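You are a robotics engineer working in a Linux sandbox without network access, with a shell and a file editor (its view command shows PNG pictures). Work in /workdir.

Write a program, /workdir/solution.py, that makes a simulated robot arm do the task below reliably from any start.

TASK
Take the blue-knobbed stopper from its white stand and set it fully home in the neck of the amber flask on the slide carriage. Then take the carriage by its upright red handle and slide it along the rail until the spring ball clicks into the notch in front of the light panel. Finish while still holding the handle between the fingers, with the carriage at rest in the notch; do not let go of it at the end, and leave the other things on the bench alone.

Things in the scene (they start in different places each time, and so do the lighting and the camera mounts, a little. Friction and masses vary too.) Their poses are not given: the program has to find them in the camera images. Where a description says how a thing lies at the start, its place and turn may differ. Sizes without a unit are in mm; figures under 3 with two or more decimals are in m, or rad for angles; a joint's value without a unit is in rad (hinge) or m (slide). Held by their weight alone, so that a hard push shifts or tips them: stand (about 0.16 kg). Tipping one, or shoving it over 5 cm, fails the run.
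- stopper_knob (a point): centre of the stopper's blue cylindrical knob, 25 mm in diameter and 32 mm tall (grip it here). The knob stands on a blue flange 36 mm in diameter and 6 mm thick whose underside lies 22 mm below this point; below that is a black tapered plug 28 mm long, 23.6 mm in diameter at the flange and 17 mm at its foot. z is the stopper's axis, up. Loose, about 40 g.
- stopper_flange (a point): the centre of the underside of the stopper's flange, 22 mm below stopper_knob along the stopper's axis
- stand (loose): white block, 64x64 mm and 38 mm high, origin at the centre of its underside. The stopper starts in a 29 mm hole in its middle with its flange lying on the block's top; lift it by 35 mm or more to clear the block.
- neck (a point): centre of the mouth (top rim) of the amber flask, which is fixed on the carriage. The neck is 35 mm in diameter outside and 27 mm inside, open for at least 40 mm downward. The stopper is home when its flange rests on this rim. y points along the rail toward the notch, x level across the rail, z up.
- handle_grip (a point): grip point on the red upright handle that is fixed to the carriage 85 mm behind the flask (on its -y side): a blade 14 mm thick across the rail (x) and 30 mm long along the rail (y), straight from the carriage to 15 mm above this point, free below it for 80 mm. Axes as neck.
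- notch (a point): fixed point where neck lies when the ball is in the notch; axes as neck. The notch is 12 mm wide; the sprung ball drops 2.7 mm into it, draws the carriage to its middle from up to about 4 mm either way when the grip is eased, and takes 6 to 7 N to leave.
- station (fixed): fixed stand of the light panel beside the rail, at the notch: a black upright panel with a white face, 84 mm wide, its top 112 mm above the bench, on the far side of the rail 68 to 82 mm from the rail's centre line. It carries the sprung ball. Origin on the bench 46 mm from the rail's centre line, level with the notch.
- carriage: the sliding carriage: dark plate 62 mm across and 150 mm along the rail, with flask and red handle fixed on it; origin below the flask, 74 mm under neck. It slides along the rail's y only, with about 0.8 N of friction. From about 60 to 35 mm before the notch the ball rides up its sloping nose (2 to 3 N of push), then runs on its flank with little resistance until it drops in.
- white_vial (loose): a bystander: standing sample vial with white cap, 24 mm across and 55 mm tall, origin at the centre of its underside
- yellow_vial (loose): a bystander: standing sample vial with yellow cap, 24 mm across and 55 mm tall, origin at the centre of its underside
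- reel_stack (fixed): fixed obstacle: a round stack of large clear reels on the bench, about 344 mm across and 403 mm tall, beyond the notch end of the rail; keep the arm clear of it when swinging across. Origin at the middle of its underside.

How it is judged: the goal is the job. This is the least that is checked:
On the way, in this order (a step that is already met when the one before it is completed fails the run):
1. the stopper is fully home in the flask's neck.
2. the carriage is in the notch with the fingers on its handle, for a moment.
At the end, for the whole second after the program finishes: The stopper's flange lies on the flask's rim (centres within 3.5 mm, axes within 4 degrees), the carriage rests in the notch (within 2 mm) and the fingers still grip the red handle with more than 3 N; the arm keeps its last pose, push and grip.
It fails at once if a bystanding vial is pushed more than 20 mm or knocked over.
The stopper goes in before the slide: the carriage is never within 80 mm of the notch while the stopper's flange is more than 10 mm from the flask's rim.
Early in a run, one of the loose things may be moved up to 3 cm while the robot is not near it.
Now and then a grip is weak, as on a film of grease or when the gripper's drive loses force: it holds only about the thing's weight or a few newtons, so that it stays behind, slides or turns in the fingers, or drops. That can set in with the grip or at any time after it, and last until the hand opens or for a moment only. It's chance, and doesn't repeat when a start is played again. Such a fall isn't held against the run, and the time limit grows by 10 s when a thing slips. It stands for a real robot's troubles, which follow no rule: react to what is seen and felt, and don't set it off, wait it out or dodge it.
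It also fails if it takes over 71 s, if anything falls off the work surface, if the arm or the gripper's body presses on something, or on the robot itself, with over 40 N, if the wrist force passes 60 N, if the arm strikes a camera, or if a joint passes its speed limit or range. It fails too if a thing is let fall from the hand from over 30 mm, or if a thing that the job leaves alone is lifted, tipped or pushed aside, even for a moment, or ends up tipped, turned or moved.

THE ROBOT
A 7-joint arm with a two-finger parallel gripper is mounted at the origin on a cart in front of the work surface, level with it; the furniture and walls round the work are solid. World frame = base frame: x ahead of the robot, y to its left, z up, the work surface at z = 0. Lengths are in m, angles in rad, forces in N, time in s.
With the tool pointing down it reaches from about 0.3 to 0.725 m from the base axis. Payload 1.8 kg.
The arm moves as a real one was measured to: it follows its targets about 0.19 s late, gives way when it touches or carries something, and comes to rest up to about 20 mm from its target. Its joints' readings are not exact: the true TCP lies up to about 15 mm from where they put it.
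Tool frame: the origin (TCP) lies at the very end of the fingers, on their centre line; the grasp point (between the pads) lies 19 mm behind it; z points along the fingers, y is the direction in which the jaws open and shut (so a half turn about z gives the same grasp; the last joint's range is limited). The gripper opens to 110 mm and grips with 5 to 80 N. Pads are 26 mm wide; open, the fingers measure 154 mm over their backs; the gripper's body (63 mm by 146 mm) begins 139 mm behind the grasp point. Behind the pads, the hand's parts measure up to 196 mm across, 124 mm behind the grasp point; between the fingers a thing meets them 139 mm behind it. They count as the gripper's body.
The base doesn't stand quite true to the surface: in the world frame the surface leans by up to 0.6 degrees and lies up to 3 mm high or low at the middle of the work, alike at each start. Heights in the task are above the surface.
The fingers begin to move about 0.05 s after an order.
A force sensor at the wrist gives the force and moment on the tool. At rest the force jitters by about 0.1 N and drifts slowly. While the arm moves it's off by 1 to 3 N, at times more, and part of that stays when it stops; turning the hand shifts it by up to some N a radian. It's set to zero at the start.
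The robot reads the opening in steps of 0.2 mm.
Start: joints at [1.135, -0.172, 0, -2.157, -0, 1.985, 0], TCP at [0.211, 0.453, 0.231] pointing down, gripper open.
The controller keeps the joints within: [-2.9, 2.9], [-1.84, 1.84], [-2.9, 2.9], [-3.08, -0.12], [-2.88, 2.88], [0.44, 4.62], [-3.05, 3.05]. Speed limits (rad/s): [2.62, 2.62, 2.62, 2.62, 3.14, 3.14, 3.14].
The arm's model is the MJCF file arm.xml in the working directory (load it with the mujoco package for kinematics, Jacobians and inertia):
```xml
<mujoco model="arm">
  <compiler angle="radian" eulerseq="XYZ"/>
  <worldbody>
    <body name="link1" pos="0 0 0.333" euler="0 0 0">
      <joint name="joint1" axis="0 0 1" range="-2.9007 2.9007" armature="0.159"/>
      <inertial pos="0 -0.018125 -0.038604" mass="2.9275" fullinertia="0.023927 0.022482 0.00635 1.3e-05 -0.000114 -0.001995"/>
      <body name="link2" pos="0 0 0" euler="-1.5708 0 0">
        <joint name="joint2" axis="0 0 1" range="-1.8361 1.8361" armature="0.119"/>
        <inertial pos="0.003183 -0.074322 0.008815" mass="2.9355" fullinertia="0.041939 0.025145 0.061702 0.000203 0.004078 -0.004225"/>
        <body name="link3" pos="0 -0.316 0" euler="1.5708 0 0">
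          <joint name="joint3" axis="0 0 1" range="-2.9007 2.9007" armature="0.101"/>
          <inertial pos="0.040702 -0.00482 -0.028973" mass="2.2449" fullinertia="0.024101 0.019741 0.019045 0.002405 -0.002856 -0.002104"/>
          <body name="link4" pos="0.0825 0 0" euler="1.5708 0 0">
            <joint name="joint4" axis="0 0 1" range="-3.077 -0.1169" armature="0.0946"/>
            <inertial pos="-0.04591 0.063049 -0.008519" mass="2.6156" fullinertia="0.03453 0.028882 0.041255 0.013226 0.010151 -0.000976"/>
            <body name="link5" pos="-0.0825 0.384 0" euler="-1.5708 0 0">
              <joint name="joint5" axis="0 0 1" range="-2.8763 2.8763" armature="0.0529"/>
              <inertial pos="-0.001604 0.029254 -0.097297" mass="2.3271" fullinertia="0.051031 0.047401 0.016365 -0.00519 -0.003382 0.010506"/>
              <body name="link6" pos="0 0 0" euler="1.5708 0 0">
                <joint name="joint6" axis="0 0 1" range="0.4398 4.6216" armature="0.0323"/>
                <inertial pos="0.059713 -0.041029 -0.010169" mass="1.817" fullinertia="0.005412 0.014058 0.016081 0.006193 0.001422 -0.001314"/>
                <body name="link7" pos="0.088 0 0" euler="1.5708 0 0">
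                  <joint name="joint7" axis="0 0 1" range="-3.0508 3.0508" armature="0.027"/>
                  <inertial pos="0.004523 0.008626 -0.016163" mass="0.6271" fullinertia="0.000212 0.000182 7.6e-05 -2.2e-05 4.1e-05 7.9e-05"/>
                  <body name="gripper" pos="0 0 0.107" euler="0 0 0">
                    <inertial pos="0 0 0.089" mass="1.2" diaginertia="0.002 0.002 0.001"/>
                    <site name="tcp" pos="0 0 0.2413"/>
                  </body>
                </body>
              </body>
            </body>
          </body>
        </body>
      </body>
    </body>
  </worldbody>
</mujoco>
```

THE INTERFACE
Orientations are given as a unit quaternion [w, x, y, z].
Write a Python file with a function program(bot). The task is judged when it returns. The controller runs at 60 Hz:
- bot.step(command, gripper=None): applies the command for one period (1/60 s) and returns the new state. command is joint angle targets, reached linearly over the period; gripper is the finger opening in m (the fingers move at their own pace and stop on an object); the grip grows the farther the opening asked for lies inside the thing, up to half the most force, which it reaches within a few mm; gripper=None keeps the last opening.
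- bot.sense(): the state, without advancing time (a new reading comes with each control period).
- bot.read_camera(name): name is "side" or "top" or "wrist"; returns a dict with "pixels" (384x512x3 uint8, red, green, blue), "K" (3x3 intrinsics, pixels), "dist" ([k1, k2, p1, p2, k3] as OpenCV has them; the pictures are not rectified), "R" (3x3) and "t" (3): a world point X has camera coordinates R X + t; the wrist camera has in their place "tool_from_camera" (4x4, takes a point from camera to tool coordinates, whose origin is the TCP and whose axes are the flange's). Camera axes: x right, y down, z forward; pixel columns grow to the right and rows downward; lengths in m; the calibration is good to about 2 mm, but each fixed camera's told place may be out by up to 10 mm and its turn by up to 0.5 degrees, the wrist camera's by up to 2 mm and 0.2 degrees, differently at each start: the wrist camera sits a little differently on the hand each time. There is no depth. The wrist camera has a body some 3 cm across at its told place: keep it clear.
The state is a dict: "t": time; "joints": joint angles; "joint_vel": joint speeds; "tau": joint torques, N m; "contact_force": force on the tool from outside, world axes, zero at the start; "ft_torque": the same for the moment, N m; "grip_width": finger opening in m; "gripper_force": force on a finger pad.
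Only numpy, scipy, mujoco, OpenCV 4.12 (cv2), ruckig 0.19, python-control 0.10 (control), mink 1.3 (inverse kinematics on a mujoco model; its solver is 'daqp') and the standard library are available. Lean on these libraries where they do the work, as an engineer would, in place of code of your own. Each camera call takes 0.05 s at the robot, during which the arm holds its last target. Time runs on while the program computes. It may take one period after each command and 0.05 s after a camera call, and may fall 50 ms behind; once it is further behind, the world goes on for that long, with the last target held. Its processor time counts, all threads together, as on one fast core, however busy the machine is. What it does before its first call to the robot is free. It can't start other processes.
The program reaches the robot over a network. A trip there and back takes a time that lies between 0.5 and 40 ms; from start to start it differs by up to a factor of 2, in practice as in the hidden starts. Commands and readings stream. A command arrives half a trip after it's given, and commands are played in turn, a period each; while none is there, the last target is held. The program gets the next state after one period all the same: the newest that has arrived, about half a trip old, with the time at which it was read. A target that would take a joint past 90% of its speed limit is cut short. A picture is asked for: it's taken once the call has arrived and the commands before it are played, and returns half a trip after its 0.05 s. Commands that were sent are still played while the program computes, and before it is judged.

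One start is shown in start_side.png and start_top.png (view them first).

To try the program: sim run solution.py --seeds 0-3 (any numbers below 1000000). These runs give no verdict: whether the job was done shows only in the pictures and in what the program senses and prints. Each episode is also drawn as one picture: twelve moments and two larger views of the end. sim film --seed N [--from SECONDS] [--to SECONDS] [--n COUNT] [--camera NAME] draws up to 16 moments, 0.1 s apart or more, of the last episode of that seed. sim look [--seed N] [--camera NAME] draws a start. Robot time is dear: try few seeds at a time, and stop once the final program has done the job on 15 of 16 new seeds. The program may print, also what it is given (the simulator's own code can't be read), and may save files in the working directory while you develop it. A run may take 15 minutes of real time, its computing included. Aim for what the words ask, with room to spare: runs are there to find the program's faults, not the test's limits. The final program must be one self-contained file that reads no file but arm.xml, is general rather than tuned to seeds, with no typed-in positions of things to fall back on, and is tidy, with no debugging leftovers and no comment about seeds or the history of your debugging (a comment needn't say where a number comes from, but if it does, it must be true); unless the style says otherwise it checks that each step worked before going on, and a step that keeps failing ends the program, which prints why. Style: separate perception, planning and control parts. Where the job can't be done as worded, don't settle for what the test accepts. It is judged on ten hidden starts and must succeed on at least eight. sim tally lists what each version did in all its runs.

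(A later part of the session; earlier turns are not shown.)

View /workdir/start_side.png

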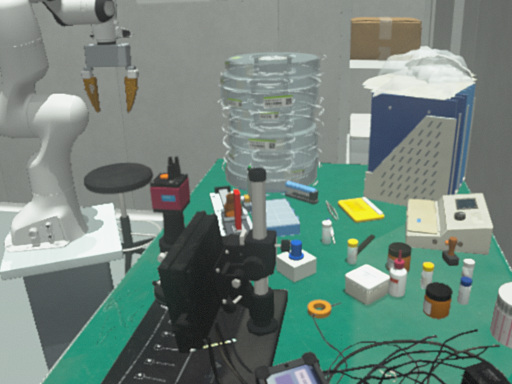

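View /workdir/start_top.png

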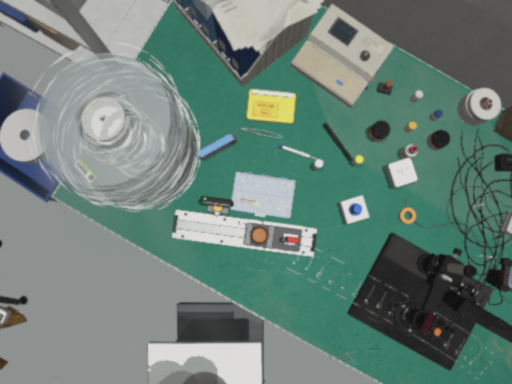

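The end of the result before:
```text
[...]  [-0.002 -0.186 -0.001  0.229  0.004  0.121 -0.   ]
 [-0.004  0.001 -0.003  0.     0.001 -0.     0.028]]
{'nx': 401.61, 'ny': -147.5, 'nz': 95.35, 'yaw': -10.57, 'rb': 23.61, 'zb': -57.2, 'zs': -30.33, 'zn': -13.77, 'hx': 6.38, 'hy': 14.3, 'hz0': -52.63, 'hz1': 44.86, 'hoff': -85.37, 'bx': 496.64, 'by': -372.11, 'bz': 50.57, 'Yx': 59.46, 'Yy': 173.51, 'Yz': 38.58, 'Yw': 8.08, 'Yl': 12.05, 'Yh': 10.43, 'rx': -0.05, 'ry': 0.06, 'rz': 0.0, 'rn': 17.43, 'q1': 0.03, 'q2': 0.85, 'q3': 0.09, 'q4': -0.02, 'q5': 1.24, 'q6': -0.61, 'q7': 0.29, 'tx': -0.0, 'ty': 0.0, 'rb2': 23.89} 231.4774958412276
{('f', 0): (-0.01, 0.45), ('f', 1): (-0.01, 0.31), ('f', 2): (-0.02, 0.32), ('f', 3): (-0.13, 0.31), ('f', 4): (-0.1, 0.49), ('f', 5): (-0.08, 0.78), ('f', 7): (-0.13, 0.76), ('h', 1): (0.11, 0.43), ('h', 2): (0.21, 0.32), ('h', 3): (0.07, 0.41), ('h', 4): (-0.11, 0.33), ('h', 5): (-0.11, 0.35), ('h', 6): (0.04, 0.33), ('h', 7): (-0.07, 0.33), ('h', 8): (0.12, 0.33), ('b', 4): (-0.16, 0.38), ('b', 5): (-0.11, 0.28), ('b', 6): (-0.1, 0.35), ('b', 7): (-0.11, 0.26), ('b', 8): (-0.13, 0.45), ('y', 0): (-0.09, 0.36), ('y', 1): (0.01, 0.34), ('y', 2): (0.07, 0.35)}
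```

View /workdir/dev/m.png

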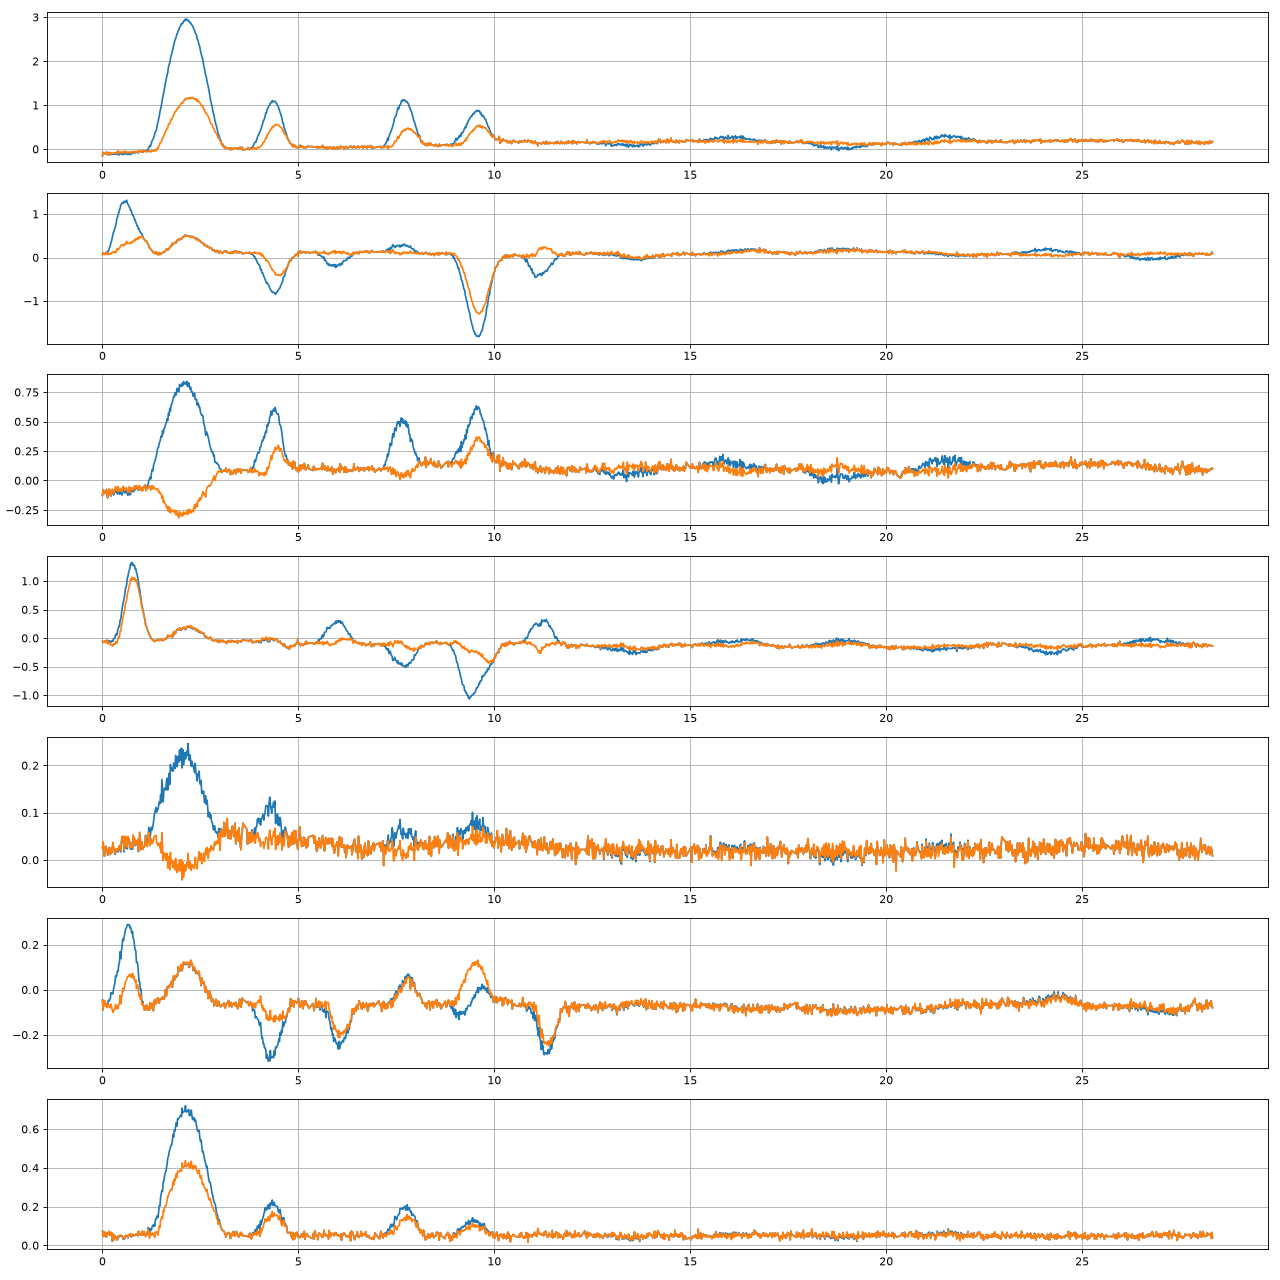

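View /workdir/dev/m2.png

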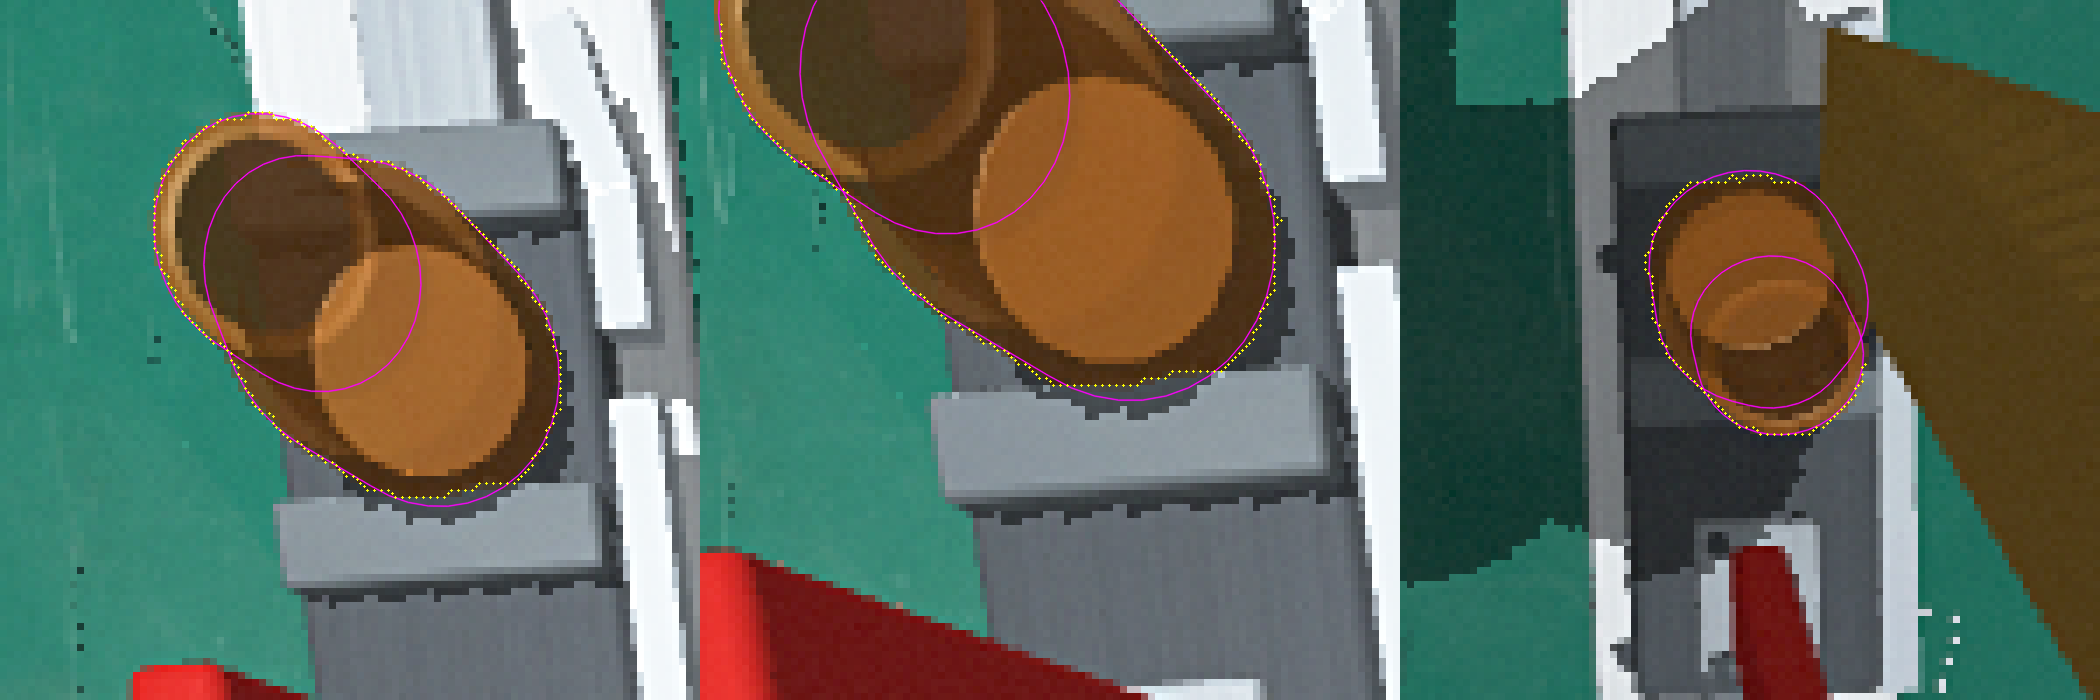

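```bash
cd /workdir; cat > dev/id3.py <<'E'
exec(open('dev/id.py').read().split('for dl,lp')[0])
from scipy.ndimage import gaussian_filter1d as gf
Kq=np.array([40,30,50,25,35,25,10.])
K=np.diag(Kq)+np.einsum('nij,i,nik->njk',Js,[400,400,400,15,15,15],Js)
hp=lambda a:a-gf(a,40,axis=0)
for dl in (5.5,6,6.5,7):
    e=np.array([np.interp(ii-dl,ii,qc[:,j]) for j in range(7)]).T-q
    r=hp(y-np.einsum('njk,nk->nj',K,e));A=[];x=-v
    for j in range(7):
        c=np.zeros((n,7));c[:,j]=x[:,j];A.append(hp(c))
    for sl in (slice(0,3),slice(3,6)): A.append(hp(np.einsum('nij,nik,nk->nj',Js[:,sl],Js[:,sl],x)))
    A=np.stack([a.ravel() for a in A],1);x=np.linalg.lstsq(A,r.ravel(),rcond=None)[0];print(dl,x,(r.ravel()-A@x).reshape(n,7).std(0))
acc=sg(v,9,2,deriv=1,delta=1/60,axis=0);fr=y-np.einsum('nij,nj->ni',Ms,acc)
for j in range(7):
    k=np.abs(v[:,j])>.02
    if k.sum()<5: continue
    s=np.sign(v[k,j]);A=np.c_[s,s*np.abs(G[k,j]),Js[k,2,j],v[k,j],np.ones(k.sum())]
    x=np.linalg.lstsq(A,fr[k,j],rcond=1e-3)[0];print(j,x,(fr[k,j]-A@x).std(),G[:,j].min(),G[:,j].max())
E
python dev/id3.py
```

```text
(array([0.017, 0.1  , 0.108]), array([1632,    8,    3]))
5.5 [ 5.541  7.178  5.262  6.001 -1.624  2.612  1.388 37.94   1.599] [0.041 0.09  0.041 0.077 0.011 0.025 0.012]
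6 [ 5.205  7.084  2.622  5.813 -1.723  2.435  1.292 35.549  1.683] [0.036 0.078 0.039 0.074 0.011 0.023 0.011]
6.5 [ 4.87   6.971  0.395  5.611 -1.831  2.249  1.193 33.04   1.772] [0.059 0.091 0.048 0.085 0.012 0.025 0.011]
7 [ 4.534  6.859 -1.832  5.409 -1.94   2.062  1.094 30.532  1.86 ] [0.089 0.12  0.064 0.104 0.014 0.03  0.013]
0 [0.801 0.067 0.    0.154 0.118] 0.03385995837511419 -0.25468486555757275 0.00439962617825402
1 [0.592 0.015 3.77  0.091 0.174] 0.06620988526588234 -43.09005879608824 -11.727345176981775
2 [ 0.461 -0.413 -0.011 -0.06  -0.461] 0.008465015383935456 -0.6310212340455301 0.3190558518524868
3 [-0.002  0.035  0.518  0.079  1.125] 0.09665452130298631 24.104677106959336 25.354227407503544
5 [0.557 0.014 0.051 0.068 0.324] 0.02671624024572585 2.482323884719972 2.7115530092545317
6 [ 0.184  0.    -0.     0.014 -0.184] 0.017997902237247725 -0.0012350552699508309 0.00218498454412705
```

```bash
cd /workdir; mkdir -p dev/parts; cat > dev/parts/0_head.py <<'E'
"""Set the stopper in the flask, then slide the carriage into its notch.

Parts: geometry and the arm's model, perception, planning, control, and the task sequence.
Units are m, rad, N and s. Poses are 4x4 matrices in the base frame unless named otherwise.
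"""
from collections import deque
from dataclasses import dataclass

import cv2
import mink
import mujoco
import numpy as np
import ruckig
from scipy.interpolate import make_interp_spline
from scipy.optimize import least_squares
from scipy.spatial.transform import Rotation

cv2.setNumThreads(1)

DT = 1 / 60
UP = np.array([0.0, 0.0, 1.0])


class Failure(Exception):
    """The job can't go on; the message says why."""


# ======================================================================================
# Geometry and the arm's model
# ======================================================================================

def pose_of(position=(0, 0, 0), rotation=None):
    pose = np.eye(4)
    pose[:3, 3] = position
    if rotation is not None:
        pose[:3, :3] = rotation
    return pose


def turn(rotation_vector):
    return cv2.Rodrigues(np.asarray(rotation_vector, float))[0]


def place(pose, points):
    return np.asarray(points, float) @ pose[:3, :3].T + pose[:3, 3]


def shifted(pose, offset):
    return pose_of(pose[:3, 3] + offset, pose[:3, :3])


def unit(vector):
    return vector / np.linalg.norm(vector)


def angle_between(a, b):
    return float(np.arccos(np.clip(unit(a) @ unit(b), -1, 1)))


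class Kinematics:
    """The arm's rigid-body model, and the estimated errors of its joint readings."""

    def __init__(self):
        self.model = mujoco.MjModel.from_xml_path("arm.xml")
        self.data = mujoco.MjData(self.model)
        self.reading_offsets = np.zeros(7)
        self.configuration = mink.Configuration(self.model)
        self.tool_task = mink.FrameTask("tcp", "site", position_cost=1.0, orientation_cost=0.5)
        self.elbow_task = mink.PostureTask(self.model, cost=[0, 0, 0.01, 0, 0, 0, 0])
        self.elbow_task.set_target(np.zeros(7))
        self.limits = [mink.ConfigurationLimit(self.model, min_distance_from_limits=0.08)]

    def tool_pose(self, joints):
        self.data.qpos[:] = joints
        mujoco.mj_kinematics(self.model, self.data)
        return pose_of(self.data.site_xpos[0], self.data.site_xmat[0].reshape(3, 3))

    def solve(self, pose, joints, iterations=2):
        """Joint angles near `joints` that put the tool at `pose`."""
        self.configuration.update(joints)
        self.tool_task.set_target(mink.SE3.from_matrix(pose))
        for _ in range(iterations):
            change = mink.solve_ik(self.configuration, [self.tool_task, self.elbow_task], 1.0,
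                                   "daqp", damping=1e-6, limits=self.limits)
            self.configuration.integrate_inplace(change, 1.0)
        return self.configuration.q.copy()

    def dynamics(self, joints, velocity, acceleration):
        """Flange Jacobian, TCP position Jacobian, and the inertial torque of an acceleration."""
        self.data.qpos[:], self.data.qvel[:] = joints, velocity
        mujoco.mj_forward(self.model, self.data)
        flange, tcp, inertial = np.zeros((6, 7)), np.zeros((3, 7)), np.zeros(7)
        mujoco.mj_jacBody(self.model, self.data, flange[:3], flange[3:], self.model.body("gripper").id)
        mujoco.mj_jacSite(self.model, self.data, tcp, None, 0)
        mujoco.mj_mulM(self.model, self.data, inertial, acceleration)
        return flange, tcp, inertial

E
cat > dev/parts/3_control.py <<'E'

# ======================================================================================
# Control
# ======================================================================================

class Servo:
    """Makes the soft, sticky arm follow a joint reference.

    The arm acts as a spring and damper to its target, partly in joint space and partly at the
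    flange, so a wanted torque becomes an offset of the target. The constants were fitted to
    logged moves; an integrator takes up what they miss.
    """

    JOINT_STIFFNESS = np.diag([40.0, 30, 50, 25, 35, 25, 10])
    JOINT_DAMPING = np.diag([5.2, 7.0, 5.0, 5.8, 3.0, 2.4, 1.3])
    FLANGE_STIFFNESS = np.diag([400.0, 400, 400, 15, 15, 15])
    FLANGE_DAMPING = np.diag([36.0, 36, 36, 1.7, 1.7, 1.7])
    FRICTION = np.array([0.82, 1.1, 0.74, 0.87, 0.7, 0.6, 0.37])
    FRICTION_SHARE = 0.85           # compensating all of it would make the joints hunt
    UNMODELLED_WEIGHT = 3.4
    DELAY_TICKS = 6
    INTEGRAL_GAIN = np.array([300.0, 300, 200, 250, 150, 120, 60])
    DEADBAND = np.array([0.5, 0.5, 1.0, 0.5, 1.5, 1.0, 2.5]) * 1e-3

    def __init__(self, bot, kinematics):
        self.bot, self.kinematics = bot, kinematics
        self.state = bot.sense()
        self.reference = self.joints
        self.velocity = np.zeros(7)
        self.history = deque([self.reference] * self.DELAY_TICKS, maxlen=self.DELAY_TICKS)
        self.direction = np.zeros(7)
        self.friction = np.zeros(7)
        self.integral = np.zeros(7)
        self.forces = deque([self.state["contact_force"]], maxlen=5)

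    @property
    def joints(self):
        return self.state["joints"] + self.kinematics.reading_offsets

    @property
    def force(self):
        return np.mean(self.forces, axis=0)

    def recalibrate(self, reading_offsets):
        """Adopt new reading offsets without moving the arm."""
        change = reading_offsets - self.kinematics.reading_offsets
        self.kinematics.reading_offsets = reading_offsets
        self.reference = self.reference + change
        self.history = deque([past + change for past in self.history], maxlen=self.DELAY_TICKS)

    def step(self, reference, gripper=None, touching=False, push=(0, 0, 0)):
        """One period. When `touching`, errors aren't fought, so the arm stays a soft spring."""
        velocity = (reference - self.reference) / DT
        acceleration = np.clip((velocity - self.velocity) / DT, -8, 8)
        flange, tcp, inertial = self.kinematics.dynamics(reference, velocity, acceleration)
        stiffness = self.JOINT_STIFFNESS + flange.T @ self.FLANGE_STIFFNESS @ flange
        damping = self.JOINT_DAMPING + flange.T @ self.FLANGE_DAMPING @ flange

        error = self.history[0] - self.joints
        moving = np.abs(velocity) > 0.004
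        if touching:
            self.direction = np.where(moving, np.sign(velocity), 0.0)
        else:
            off = np.abs(error) > self.DEADBAND
            wish = velocity + 3.0 * error * off
            self.direction = np.where(moving | off, np.sign(wish), self.direction)
            trust = 1 / (1 + (np.abs(velocity).max() / 0.15) ** 2)
            self.integral += self.INTEGRAL_GAIN * np.clip(error, -0.004, 0.004) * off * trust * DT
            self.integral = np.clip(self.integral, -self.FRICTION, self.FRICTION)
        self.friction += np.clip(self.direction - self.friction, -0.5, 0.5)

        torque = (inertial + damping @ velocity + self.UNMODELLED_WEIGHT * flange[2] + tcp.T @ push
                  + self.FRICTION_SHARE * self.FRICTION * self.friction + self.integral)
        target = reference + np.linalg.solve(stiffness, torque) - self.kinematics.reading_offsets
        self.state = self.bot.step(target, gripper)
        self.reference, self.velocity = reference, velocity
        self.history.append(reference)
        self.forces.append(self.state["contact_force"])

E
cat > dev/surr.py <<'E'
import numpy as np, mujoco
from collections import deque
class Surr:
    def __init__(s,seed=0,var=.2,delay=5):
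        r=np.random.default_rng(seed);s.r=r
        s.m=mujoco.MjModel.from_xml_path('arm.xml');s.D=mujoco.MjData(s.m)
        s.q=np.array([1.135, -0.172, 0, -2.157, -0, 1.985, 0]);s.v=np.zeros(7);s.t=0
        s.F=np.array([.82,1.1,.74,.87,.7,.6,.37])*r.uniform(1-var,1+var,7);s.w=3.4+r.uniform(-2,2)*var*2
        s.Q=deque([s.q.copy()]*(delay+1));s.f=np.zeros(7);s.log=[]
    def sense(s): return dict(t=s.t,joints=s.q+s.r.normal(0,2e-5,7),joint_vel=s.v+s.r.normal(0,1e-3,7),contact_force=np.zeros(3),grip_width=.11,gripper_force=0.)
    def step(s,c,g=None):
        s.Q.append(np.array(c));a=s.Q.popleft();b=s.Q[0];m,D=s.m,s.D
        D.qpos[:]=s.q;mujoco.mj_forward(m,D);J=np.zeros((6,7));mujoco.mj_jacBody(m,D,J[:3],J[3:],m.body('gripper').id)
        M=np.zeros((7,7))
        for j in range(7): mujoco.mj_mulM(m,D,M[j],np.eye(7)[j])
        K=np.diag([40,30,50,25,35,25,10.])+J.T@np.diag([400,400,400,15,15,15])@J;B=np.diag([5,6.7,5,5.5,3,2.3,1.2])+J.T@np.diag([37,37,37,2,2,2])@J
        n=4;h=1/60/n;A=np.linalg.inv(M+h*B)*h
        for i in range(n):
            v=s.v+A@(K@(a+(b-a)*(i+.5)/n-s.q)-B@s.v-s.w*J[2]+s.f)
            for it in range(25):
                for j in range(7):
                    f=min(max(s.f[j]-v[j]/A[j,j],-s.F[j]),s.F[j]);v+=A[:,j]*(f-s.f[j]);s.f[j]=f
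            s.v=v;s.q=s.q+h*v
        s.t+=1/60;return s.sense()
E
cat > dev/t_servo.py <<'E'
import sys;sys.path.insert(0,'dev')
exec(open('dev/parts/0_head.py').read()+open('dev/parts/3_control.py').read())
from surr import Surr
import matplotlib.pyplot as plt
def down(yaw):
    c,s=np.cos(yaw),np.sin(yaw);return np.array([[c,s,0],[s,-c,0],[0,0,-1.]])
f,ax=plt.subplots(6,2,figsize=(20,16))
for seed in range(6):
    b=Surr(seed,.0 if seed==0 else .25,5+seed%3-(seed%3==2)*3);k=Kinematics();S=Servo(b,k);E=[];p=k.tool_pose(S.reference)[:3,3];y=1.135
    for tgt,yy,T in [((.38,-.1,.22),1.4,2.2),((.39,-.22,.2),1.4,.9),((.5,-.37,.13),1.4,1.3),((.503,-.372,.13),1.4,.4),((.503,-.372,.048),1.4,1.3),((.503,-.372,.16),1.4,1.2),((.41,-.15,.16),1.4,1.5),((.409,-.151,.16),1.4,.3),((.409,-.151,.115),1.4,1.5)]:
        n=int(T*60);tgt=np.array(tgt)
        for i in range(n+50):
            u=min(1,i/n);u=10*u**3-15*u**4+6*u**5
            S.step(k.solve(pose_of(p+u*(tgt-p),down(y+u*(yy-y))),S.reference))
            A,B=k.tool_pose(S.history[0]),k.tool_pose(b.q);E.append(np.r_[(B-A)[:3,3]*1e3,np.degrees(Rotation.from_matrix(B[:3,:3]@A[:3,:3].T).as_rotvec()),i>=n])
        p,y=tgt,yy
    E=np.array(E);t=np.arange(len(E))/60;ax[seed,0].plot(t,E[:,:3],t,E[:,6],'k');ax[seed,0].set_ylim(-4,4);ax[seed,0].grid();ax[seed,1].plot(t,E[:,3:6]);ax[seed,1].set_ylim(-1,1)
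plt.tight_layout();plt.savefig('dev/m.png',dpi=80)
E
time OMP_NUM_THREADS=1 python dev/t_servo.py
```

View /workdir/dev/m.png

```text

real	0m29.172s
user	0m28.540s
sys	0m0.486s
```

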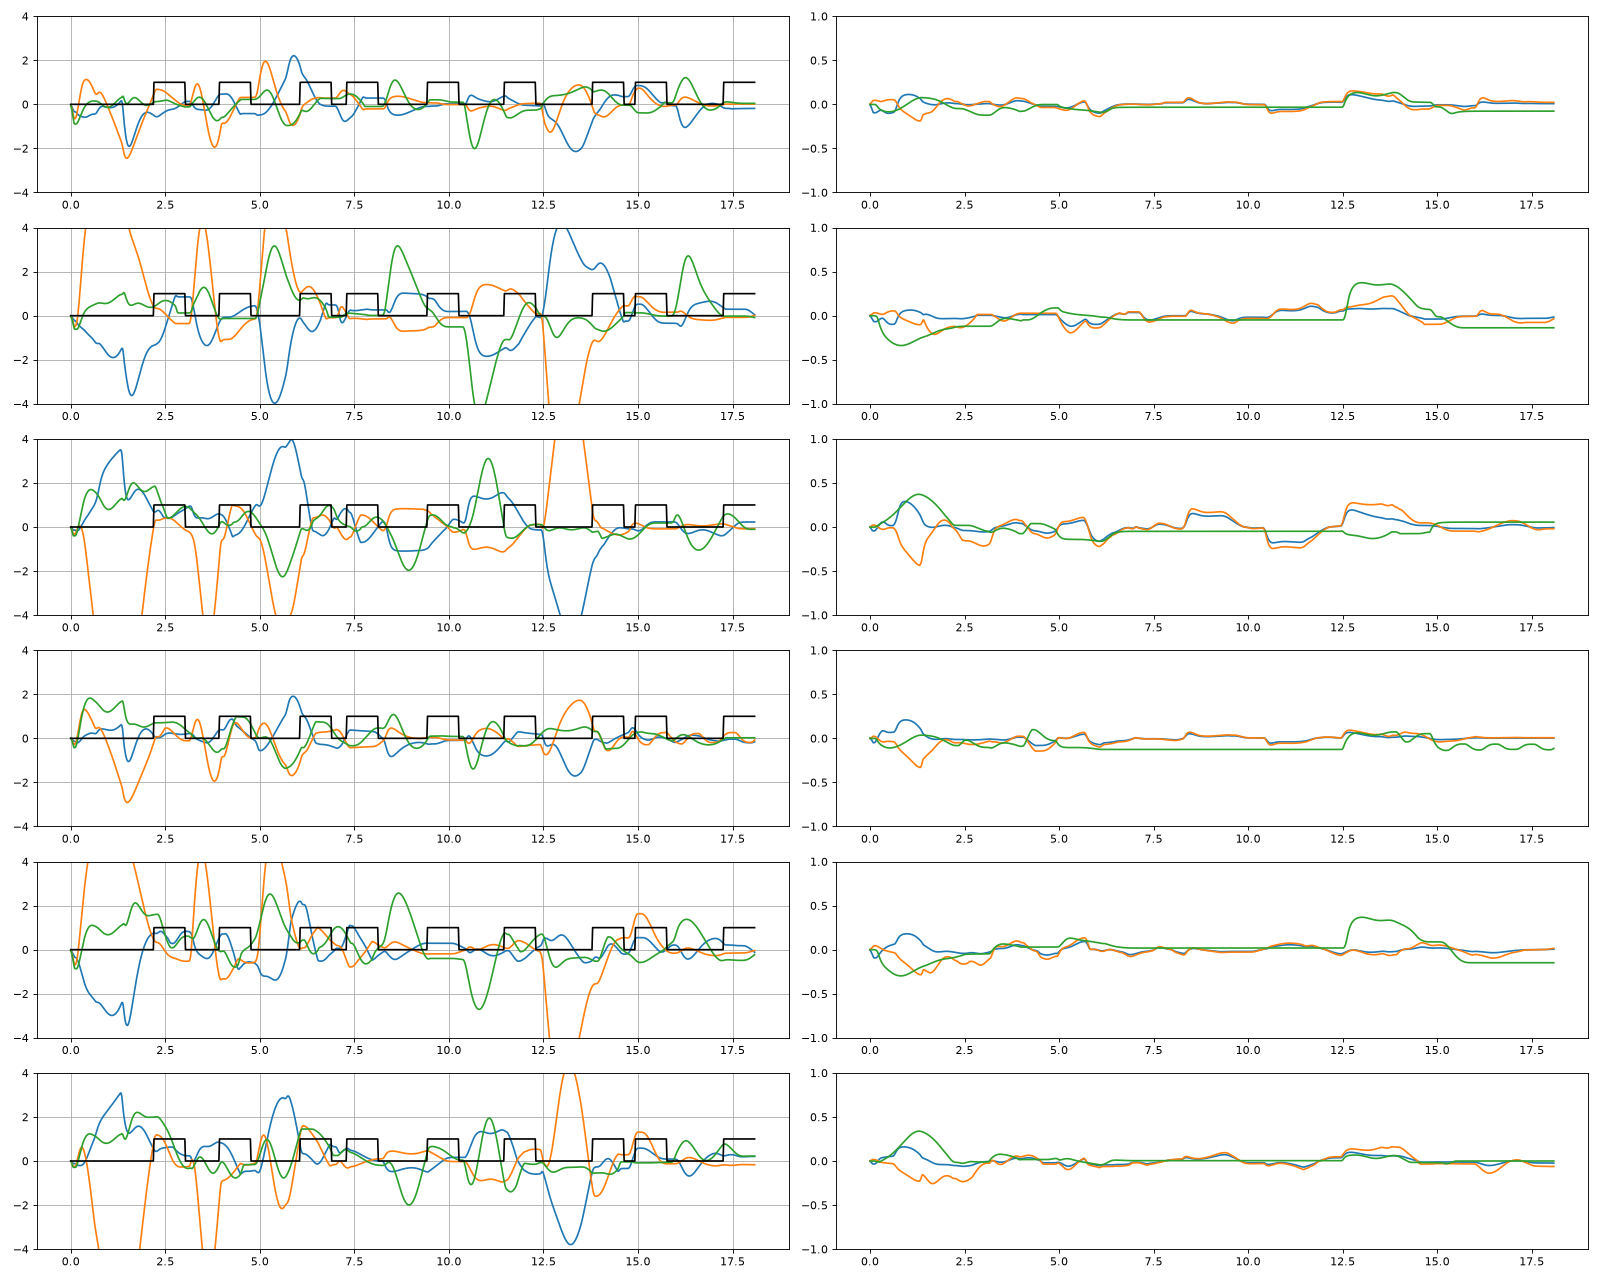

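```bash
cd /workdir; cat > dev/parts/1_perception.py <<'E'

# ======================================================================================
# Perception: coloured blobs give first guesses, solid shapes fitted to outlines give poses
# ======================================================================================

def ring(radius, z, clip_y=np.inf):
    angles = np.linspace(0, 2 * np.pi, 32, endpoint=False)
    return np.c_[radius * np.cos(angles), np.clip(radius * np.sin(angles), -clip_y, clip_y), np.full(32, z)]


def cylinder(radius, bottom, top):
    return np.r_[ring(radius, bottom), ring(radius, top)]


def box(xs, ys, zs):
    return np.array([[x, y, z] for x in xs for y in ys for z in zs])


@dataclass(frozen=True)
class Shape:
    """A thing of one colour, as a union of convex parts given by their corner points."""
    name: str
    hues: tuple             # OpenCV's 0..180 scale; a negative start wraps round
    saturation: int         # the least
    parts: tuple


# Sizes that the task doesn't give were measured in wrist-camera pictures.
KNOB_WIDTH = 0.025
KNOB_OVER_FLANGE = 0.022    # from the flange's underside to the knob's centre
PLUG_LENGTH = 0.028
STAND_HEIGHT = 0.038
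NECK_HEIGHT = 0.104
HANDLE_WIDTH = 0.014
HANDLE_GRIP = np.array([0.0, -0.085, 0.030])        # from the neck
HANDLE_TOP = 0.045
HOLDER_CENTRE = np.array([0.0595, 0.0, -0.062])     # of the ball holder's top, from the notch

STOPPER = Shape("stopper", (103, 122), 120,         # origin: the knob's centre
                (cylinder(0.0125, -0.016, 0.016), cylinder(0.018, -0.022, -0.016)))
FLASK = Shape("flask", (7, 27), 80,                 # origin: the neck; clamps hide part of the base
              (np.r_[ring(0.0237, -0.058, 0.021), cylinder(0.0237, -0.048, -0.030), ring(0.0175, -0.014)],
               cylinder(0.0175, -0.014, 0.0)))
HANDLE = Shape("handle", (-8, 5), 120,              # origin: the neck
               (box((-0.0065, 0.0065), (-0.0995, -0.0708), (-0.053, HANDLE_TOP)),))
HOLDER = Shape("ball holder", (17, 32), 70,         # origin: the notch
               (box((-0.008, 0.008), (-0.012, 0.012), (-0.0105, 0.0)) + HOLDER_CENTRE,))


def hand_parts(opening):
    """Generous convex hulls of the fingers and the gripper's body, in the tool frame."""
    inner = opening / 2
    finger = np.r_[box((-0.013, 0.013), (inner, inner + 0.004), (0.0,)),
                   box((-0.017, 0.017), (inner, inner + 0.032), (-0.100,)),
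                   box((-0.030, 0.030), (inner, inner + 0.050), (-0.160,))]
    return finger, finger * (1, -1, 1), box((-0.032, 0.032), (-0.080, 0.080), (-0.174, -0.190))


class View:
    """One picture, with the means to go between its pixels and the world."""

    def __init__(self, picture, state, kinematics):
        self.hsv = cv2.cvtColor(picture["pixels"], cv2.COLOR_RGB2HSV)
        self.K, self.dist = np.asarray(picture["K"]), np.asarray(picture["dist"])
        self.kinematics, self.readings = kinematics, np.array(state["joints"])
        self.mount = picture.get("tool_from_camera")
        self.hidden = np.zeros(self.hsv.shape[:2], np.uint8)
        if self.mount is None:
            self.fixed_pose = np.linalg.inv(pose_of(picture["t"], picture["R"]))
        else:
            self.hidden = self.silhouette(hand_parts(state["grip_width"]), self.tool_pose(), margin=3)
        self.hidden[[0, -1], :] = self.hidden[:, [0, -1]] = 1

    def tool_pose(self, offsets=None):
        offsets = self.kinematics.reading_offsets if offsets is None else offsets
        return self.kinematics.tool_pose(self.readings + offsets)

    def camera_pose(self, offsets=None):
        return self.fixed_pose if self.mount is None else self.tool_pose(offsets) @ self.mount

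    def rays(self, pixels):
        """Pixels as (x/z, y/z) in the camera's frame."""
        return cv2.undistortPoints(np.asarray(pixels, float).reshape(-1, 1, 2), self.K, self.dist)[:, 0]

    def at_height(self, pixels, height):
        """The points of a level plane that show at these pixels."""
        camera = self.camera_pose()
        rays = self.rays(pixels)
        directions = np.c_[rays, np.ones(len(rays))] @ camera[:3, :3].T
        return camera[:3, 3] + directions * (height - camera[2, 3]) / directions[:, 2:]

    def silhouette(self, parts, pose, margin=0):
        mask = np.zeros_like(self.hidden)
        in_camera = np.linalg.inv(self.camera_pose()) @ pose
        for part in parts:
            pixels = cv2.projectPoints(place(in_camera, part), np.zeros(3), np.zeros(3), self.K, self.dist)[0]
            cv2.fillConvexPoly(mask, cv2.convexHull(np.rint(pixels).astype(np.int32)), 1)
        return cv2.dilate(mask, np.ones((2 * margin + 1,) * 2, np.uint8))

    def colour_mask(self, shape):
        first, last = shape.hues
        mask = cv2.inRange(self.hsv, (max(first, 0), shape.saturation, 20), (last, 255, 255))
        if first < 0:
            mask |= cv2.inRange(self.hsv, (180 + first, shape.saturation, 20), (180, 255, 255))
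        return ((mask > 0) & (self.hidden == 0)).astype(np.uint8)

    def blobs(self, shape, height):
        """The patches of the shape's colour, as if they lay level at this height."""
        found = []
        for contour in cv2.findContours(self.colour_mask(shape), cv2.RETR_EXTERNAL, cv2.CHAIN_APPROX_NONE)[0]:
            if len(contour) >= 10:
                border = self.at_height(contour[:, 0], height)[:, :2]
                centre, sides, _ = cv2.minAreaRect((1000 * border).astype(np.float32))
                found.append(Blob(np.r_[np.array(centre) / 1000, height], min(sides) / 1000, max(sides) / 1000))
        return found

    def trace(self, shape, pose, margin=8, behind=()):
        """The outline of the shape's patch near where `pose` puts it, or None if too little shows.

        Edges against the hand, or against the shapes in `behind`, are not its own and are left out.
        """
        hidden = self.hidden
        for other in behind:
            hidden = hidden | cv2.dilate(self.colour_mask(other), np.ones((5, 5), np.uint8))
        mask = self.colour_mask(shape) & (hidden == 0)
        count, labels = cv2.connectedComponents(mask, connectivity=4)
        overlap = np.bincount(labels[self.silhouette(shape.parts, pose, margin) > 0], minlength=count)
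        overlap[0] = 0
        if overlap.max() < 40:
            return None
        patch = (labels == overlap.argmax()).astype(np.uint8)
        cv2.drawContours(patch, cv2.findContours(patch, cv2.RETR_EXTERNAL, cv2.CHAIN_APPROX_NONE)[0], -1, 1, -1)
        v, u = np.nonzero((patch[:, 1:] != patch[:, :-1]) & (hidden[:, 1:] + hidden[:, :-1] == 0))
        w, x = np.nonzero((patch[1:] != patch[:-1]) & (hidden[1:] + hidden[:-1] == 0))
        pixels = np.r_[np.c_[u + 0.5, v], np.c_[x, w + 0.5]]
        return Outline(self, shape, self.rays(pixels)) if len(pixels) >= 25 else None


@dataclass
class Blob:
    centre: np.ndarray
    width: float
    length: float


@dataclass
class Outline:
    view: View
    shape: Shape
    rays: np.ndarray

    def misfit(self, pose, offsets=None):
        """How far, in pixels, each outline point lies outside the shape's silhouette."""
        in_camera = np.linalg.solve(self.view.camera_pose(offsets), pose)
        distances = []
        for part in self.shape.parts:
            points = place(in_camera, part)
            points = points[:, :2] / points[:, 2:]
            hull = points[cv2.convexHull(points.astype(np.float32), returnPoints=False)[:, 0]]
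            edges = np.diff(hull, axis=0, append=hull[:1])
            normals = edges[:, ::-1] * (1, -1) / (np.hypot(*edges.T)[:, None] + 1e-12)
            distances.append((self.rays @ normals.T - (normals * hull).sum(1)).max(1))
        return np.min(distances, axis=0) * self.view.K[0, 0]


def fit(misfits, prior, spread, start=None):
    """The parameters that best explain the outlines, and the worst outline's median misfit.

    `misfits(parameters)` lists each outline's misfits; `prior` and `spread` say what is known.
    Neighbouring points err together, so an outline counts as a few dozen measurements only.
    """
    prior, spread = np.asarray(prior, float), np.asarray(spread, float)

    def residuals(scaled):
        robust = [m / (1 + (m / 0.7) ** 2) ** 0.25 * np.sqrt(30 / len(m)) / 0.35
                  for m in misfits(prior + scaled * spread)]
        return np.concatenate(robust + [scaled])

    scaled = np.zeros(len(prior)) if start is None else (start - prior) / spread
    scaled = least_squares(residuals, scaled, ftol=1e-3, xtol=1e-4, max_nfev=25).x
    best = prior + scaled * spread
    return best, max(np.median(np.abs(m)) for m in misfits(best))


GOOD_FIT = 0.8      # pixels


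@dataclass
class Slide:
    """The carriage on its rail: the neck's frame, and the way left to the notch."""
    neck: np.ndarray
    travel: float

    @property
    def along(self):
        return self.neck[:3, 1]

    @property
    def notch(self):
        return shifted(self.neck, self.along * self.travel)

    def advanced(self, distance):
        return Slide(shifted(self.neck, self.along * distance), self.travel - distance)


def spot_slide(view):
    """A first guess from an amber disc, a red blade behind it and a yellow block beside the way."""
    flasks = [b for b in view.blobs(FLASK, NECK_HEIGHT - 0.035) if 0.030 < b.width and b.length < 0.075]
    handles = [b for b in view.blobs(HANDLE, NECK_HEIGHT) if 0.015 < b.length < 0.090]
    holders = [b for b in view.blobs(HOLDER, NECK_HEIGHT + HOLDER_CENTRE[2]) if 0.010 < b.length < 0.040]
    guesses = []
    for flask in flasks:
        for handle in handles:
            ahead = (flask.centre - handle.centre)[:2]
            neck = pose_of([*flask.centre[:2], NECK_HEIGHT], turn(UP * np.arctan2(-ahead[0], ahead[1])))
            for holder in holders:
                across, travel, _ = place(np.linalg.inv(neck), holder.centre)
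                doubt = max(abs(np.linalg.norm(ahead) + HANDLE_GRIP[1]) / 0.020,
                            abs(across - HOLDER_CENTRE[0]) / 0.030)
                if doubt < 1 and 0.06 < travel < 0.35:
                    guesses.append((doubt, Slide(neck, travel)))
    return min(guesses, key=lambda guess: guess[0])[1] if guesses else None


def spot_stopper(view, height, near, within):
    """A first guess at the knob's centre: the nearest blue patch of the stopper's size."""
    centres = [b.centre for b in view.blobs(STOPPER, height) if 0.026 < b.width and b.length < 0.060]
    centres = [c for c in centres if np.linalg.norm((c - near)[:2]) < within]
    return min(centres, key=lambda c: np.linalg.norm((c - near)[:2])) if centres else None


def trace_slide(view, slide, margin=8):
    outlines = (view.trace(FLASK, slide.neck, margin, behind=(STOPPER, HANDLE)),
                view.trace(HANDLE, slide.neck, margin),
                view.trace(HOLDER, slide.notch, margin))
    return [outline for outline in outlines if outline]


def slide_misfits(outlines, slide, offsets=None):
    return [o.misfit(slide.notch if o.shape is HOLDER else slide.neck, offsets) for o in outlines]


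def calibrate(outlines, guess, offsets):
    """Fit the slide and the joint readings' offsets together to outlines from several views."""
    def unpack(p):
        return Slide(pose_of(p[:3], turn(p[3:6] * (1, 1, 0)) @ turn(UP * p[5])), p[6]), p[7:]

    yaw = np.arctan2(-guess.along[0], guess.along[1])
    start = np.r_[guess.neck[:3, 3], 0, 0, yaw, guess.travel, offsets]
    prior = np.r_[start[:2], NECK_HEIGHT, start[3:7], np.zeros(7)]
    spread = np.r_[0.02, 0.02, 0.004, 0.006, 0.006, 0.1, 0.03, np.full(7, 0.012)]
    best, misfit = fit(lambda p: slide_misfits(outlines, *unpack(p)), prior, spread, start)
    return *unpack(best), misfit


def relocate_slide(view, slide):
    """The slide from one close view, or None. Only the carriage's travel is much in doubt."""
    outlines = trace_slide(view, slide, margin=15)
    if not any(o.shape is not HOLDER for o in outlines):
        return None

    def unpack(p):
        return Slide(slide.neck @ pose_of(p[:3]), slide.travel - p[1] + p[3])

    best, misfit = fit(lambda p: slide_misfits(outlines, unpack(p)), np.zeros(4), (0.002, 0.02, 0.001, 0.002))
    return unpack(best) if misfit < GOOD_FIT else None


def locate_stopper(views, guess, shift_spread, tilt_spread):
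    """The stopper's pose near `guess`, or None. The spreads are along the guess's own axes."""
    outlines = [view.trace(STOPPER, guess, margin=15) for view in views]
    if not all(outlines):
        return None

    def unpack(p):
        return guess @ pose_of(p[:3], turn([p[3], p[4], 0]))

    best, misfit = fit(lambda p: [o.misfit(unpack(p)) for o in outlines], np.zeros(5), (*shift_spread, *tilt_spread))
    return unpack(best) if misfit < GOOD_FIT else None

E
cat > dev/t_top.py <<'E'
exec(open('dev/parts/0_head.py').read()+open('dev/parts/1_perception.py').read())
import pickle,time
np.set_printoptions(precision=4,suppress=True,linewidth=170)
d=pickle.load(open('dev/p0.pkl','rb'));k=Kinematics()
for i in range(30):
    p=dict(d['top']);p['pixels']=cv2.imread(f'dev/tops/{i}.png')[:,:,::-1].copy();v=View(p,{'joints':np.zeros(7)},k)
    s=spot_slide(v)
    print(i,None if s is None else (s.neck[:2,3],round(np.degrees(np.arctan2(-s.along[0],s.along[1])),1),round(s.travel,3)),[(b.centre[:2],round(b.width,3),round(b.length,3)) for b in v.blobs(STOPPER,.055) if b.width>.02 and b.length<.08])
log,pics=pickle.load(open('dev/p1.pkl','rb'))
V=[View(c,s,k) for n,c,s in pics];s=spot_slide(V[1]);O=[]
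for i in (1,3,4):
    t=time.time();O+=trace_slide(V[i],s,15);s,k.reading_offsets,mf=calibrate(O,s,k.reading_offsets);print(len(O),s.neck[:3,3],s.along,s.travel,np.degrees(k.reading_offsets),mf,time.time()-t)
for i in range(9):
    t=time.time();r=relocate_slide(V[i],s);print(i,r and ((r.neck-s.neck)[:3,3]*1e3,r.travel),time.time()-t)
c=spot_stopper(V[4],.055,np.array([.5,-.37,0]),.1);print(c)
for vs in ([4],[5],[4,5],[4,6],[4,7]): print(locate_stopper([V[i] for i in vs],pose_of(c),(.02,.02,.005),(.003,.003))[:3,3])
cv2.imwrite('dev/m.png',np.hstack([pics[i][1]['pixels'][:,:,::-1]//(1+V[i].hidden[...,None])+60*V[i].hidden[...,None] for i in (1,3,10)]))
E
OMP_NUM_THREADS=1 python dev/t_top.py
```

View /workdir/dev/m.png

```text
0 (array([ 0.4047, -0.1454]), np.float64(-11.6), np.float64(0.172)) [(array([ 0.4965, -0.3685]), 0.027, 0.03)]
1 (array([ 0.4716, -0.0954]), np.float64(0.0), np.float64(0.148)) [(array([ 0.5179, -0.3646]), 0.027, 0.027)]
2 (array([ 0.4702, -0.1796]), np.float64(-8.6), np.float64(0.165)) [(array([ 0.5447, -0.3946]), 0.027, 0.027)]
3 (array([ 0.4676, -0.1598]), np.float64(-3.9), np.float64(0.137)) [(array([ 0.5218, -0.4146]), 0.027, 0.027)]
4 (array([ 0.3929, -0.165 ]), np.float64(-8.7), np.float64(0.129)) [(array([ 0.4671, -0.4113]), 0.027, 0.03)]
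5 (array([ 0.4545, -0.1257]), np.float64(-2.1), np.float64(0.16)) [(array([ 0.5346, -0.4032]), 0.027, 0.029)]
6 (array([ 0.4663, -0.1362]), np.float64(-9.4), np.float64(0.151)) [(array([ 0.5091, -0.4192]), 0.027, 0.028)]
7 (array([ 0.4729, -0.0849]), np.float64(-7.8), np.float64(0.159)) [(array([ 0.546 , -0.3946]), 0.028, 0.029)]
8 (array([ 0.4348, -0.1467]), np.float64(-0.3), np.float64(0.167)) [(array([ 0.509 , -0.4269]), 0.028, 0.028)]
9 (array([ 0.4532, -0.1362]), np.float64(-4.0), np.float64(0.148)) [(array([ 0.5366, -0.4269]), 0.027, 0.027)]
10 (array([ 0.4689, -0.1493]), np.float64(-8.2), np.float64(0.137)) [(array([ 0.5634, -0.3529]), 0.024, 0.027)]
11 (array([ 0.4112, -0.0981]), np.float64(-11.2), np.float64(0.153)) [(array([ 0.4885, -0.3886]), 0.027, 0.027)]
12 (array([ 0.4481, -0.1069]), np.float64(-4.1), np.float64(0.151)) [(array([ 0.4779, -0.3347]), 0.026, 0.027)]
13 (array([ 0.4808, -0.123 ]), np.float64(-5.3), np.float64(0.107)) [(array([ 0.5286, -0.3809]), 0.027, 0.027), (array([0.6573, 0.4841]), 0.021, 0.041)]
14 (array([ 0.4296, -0.1611]), np.float64(1.1), np.float64(0.155)) [(array([ 0.5018, -0.3914]), 0.027, 0.027)]
15 (array([ 0.4584, -0.1362]), np.float64(-10.9), np.float64(0.141)) [(array([ 0.5554, -0.392 ]), 0.027, 0.027)]
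16 (array([ 0.465 , -0.1796]), np.float64(-7.1), np.float64(0.149)) [(array([ 0.5527, -0.4285]), 0.027, 0.03)]
17 (array([ 0.4768, -0.1625]), np.float64(-6.6), np.float64(0.138)) [(array([ 0.5237, -0.4257]), 0.027, 0.029)]
18 (array([ 0.4322, -0.1257]), np.float64(-6.1), np.float64(0.139)) [(array([ 0.5178, -0.4159]), 0.027, 0.027)]
19 (array([ 0.4532, -0.1257]), np.float64(-9.4), np.float64(0.171)) [(array([ 0.5527, -0.3649]), 0.027, 0.027), (array([0.63  , 0.4944]), 0.026, 0.042), (array([0.6868, 0.582 ]), 0.022, 0.028), (array([ 0.9454, -0.099 ]), 0.059, 0.063)]
20 (array([ 0.4611, -0.1283]), np.float64(-4.1), np.float64(0.123)) [(array([ 0.5326, -0.3782]), 0.023, 0.028)]
21 (array([ 0.4479, -0.102 ]), np.float64(-12.6), np.float64(0.152)) [(array([ 0.5125, -0.405 ]), 0.027, 0.027), (array([0.8324, 0.4994]), 0.026, 0.043)]
22 (array([ 0.4164, -0.1887]), np.float64(-4.5), np.float64(0.196)) [(array([ 0.4858, -0.3913]), 0.027, 0.027)]
23 (array([ 0.4309, -0.0928]), np.float64(-11.9), np.float64(0.159)) [(array([ 0.4885, -0.3724]), 0.027, 0.027)]
24 (array([ 0.4558, -0.1467]), np.float64(-2.3), np.float64(0.135)) [(array([ 0.5078, -0.4313]), 0.027, 0.029)]
25 (array([ 0.4597, -0.1822]), np.float64(-7.7), np.float64(0.155)) [(array([ 0.5179, -0.3673]), 0.027, 0.027), (array([0.8529, 0.5155]), 0.049, 0.049)]
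26 (array([ 0.4256, -0.1152]), np.float64(-6.7), np.float64(0.114)) [(array([ 0.5045, -0.4157]), 0.027, 0.027)]
27 (array([ 0.4492, -0.1427]), np.float64(-8.8), np.float64(0.175)) [(array([ 0.5352, -0.3796]), 0.027, 0.027)]
28 (array([ 0.4611, -0.1007]), np.float64(-9.4), np.float64(0.142)) [(array([ 0.5513, -0.3946]), 0.027, 0.03)]
29 (array([ 0.4335, -0.1729]), np.float64(-8.3), np.float64(0.152)) [(array([ 0.4992, -0.3833]), 0.027, 0.027)]
3 [ 0.4003 -0.1541  0.1   ] [ 0.1804  0.9836 -0.0038] 0.17305174675813484 [-0.0348  0.1531 -0.2693 -0.0308  0.5936 -0.8295 -0.0002] 0.24117409348805166 0.16508746147155762
6 [ 0.3965 -0.1484  0.0993] [0.1873 0.9823 0.0019] 0.17309989730800068 [-0.0285 -0.2543 -0.3075 -0.4837  1.1771 -1.1612  0.171 ] 0.32635499936264956 0.22880125045776367
8 [ 0.3976 -0.1494  0.096 ] [ 0.1902  0.9817 -0.003 ] 0.17308379160880505 [ 0.0059  0.3553 -0.2179 -0.472   0.9998 -0.6864  0.5094] 0.3389241415626567 0.18331122398376465
0 (array([-0.1801,  0.2456,  1.5727]), np.float64(0.17240091242418562)) 0.029366016387939453
1 (array([0.0176, 0.0878, 0.1471]), np.float64(0.17303130178994888)) 0.02264261245727539
2 (array([0.2202, 0.2055, 0.7231]), np.float64(0.1729170082235154)) 0.0270998477935791
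3 (array([-0.0097, -0.0593, -0.5766]), np.float64(0.17333121997884104)) 0.022179841995239258
4 (array([ 0.1223, -0.0978,  0.3037]), np.float64(0.17315748860959354)) 0.019008398056030273
5 (array([ 0.425 , -0.1066,  0.6468]), np.float64(0.17310955102104086)) 0.026450157165527344
6 (array([ 0.653 , -0.2122,  0.9474]), np.float64(0.17317078183099333)) 0.02794170379638672
7 (array([ 0.5086, -0.1505,  0.7457]), np.float64(0.17313702120877728)) 0.028232574462890625
8 (array([ 0.4515, -0.0905,  0.5504]), np.float64(0.17308844286624023)) 0.029601097106933594
[ 0.4928 -0.3713  0.055 ]
[ 0.4911 -0.3753  0.0485]
[ 0.4912 -0.3751  0.05  ]
[ 0.4912 -0.3752  0.0496]
[ 0.491  -0.3749  0.0514]
[ 0.4911 -0.3751  0.0501]
```

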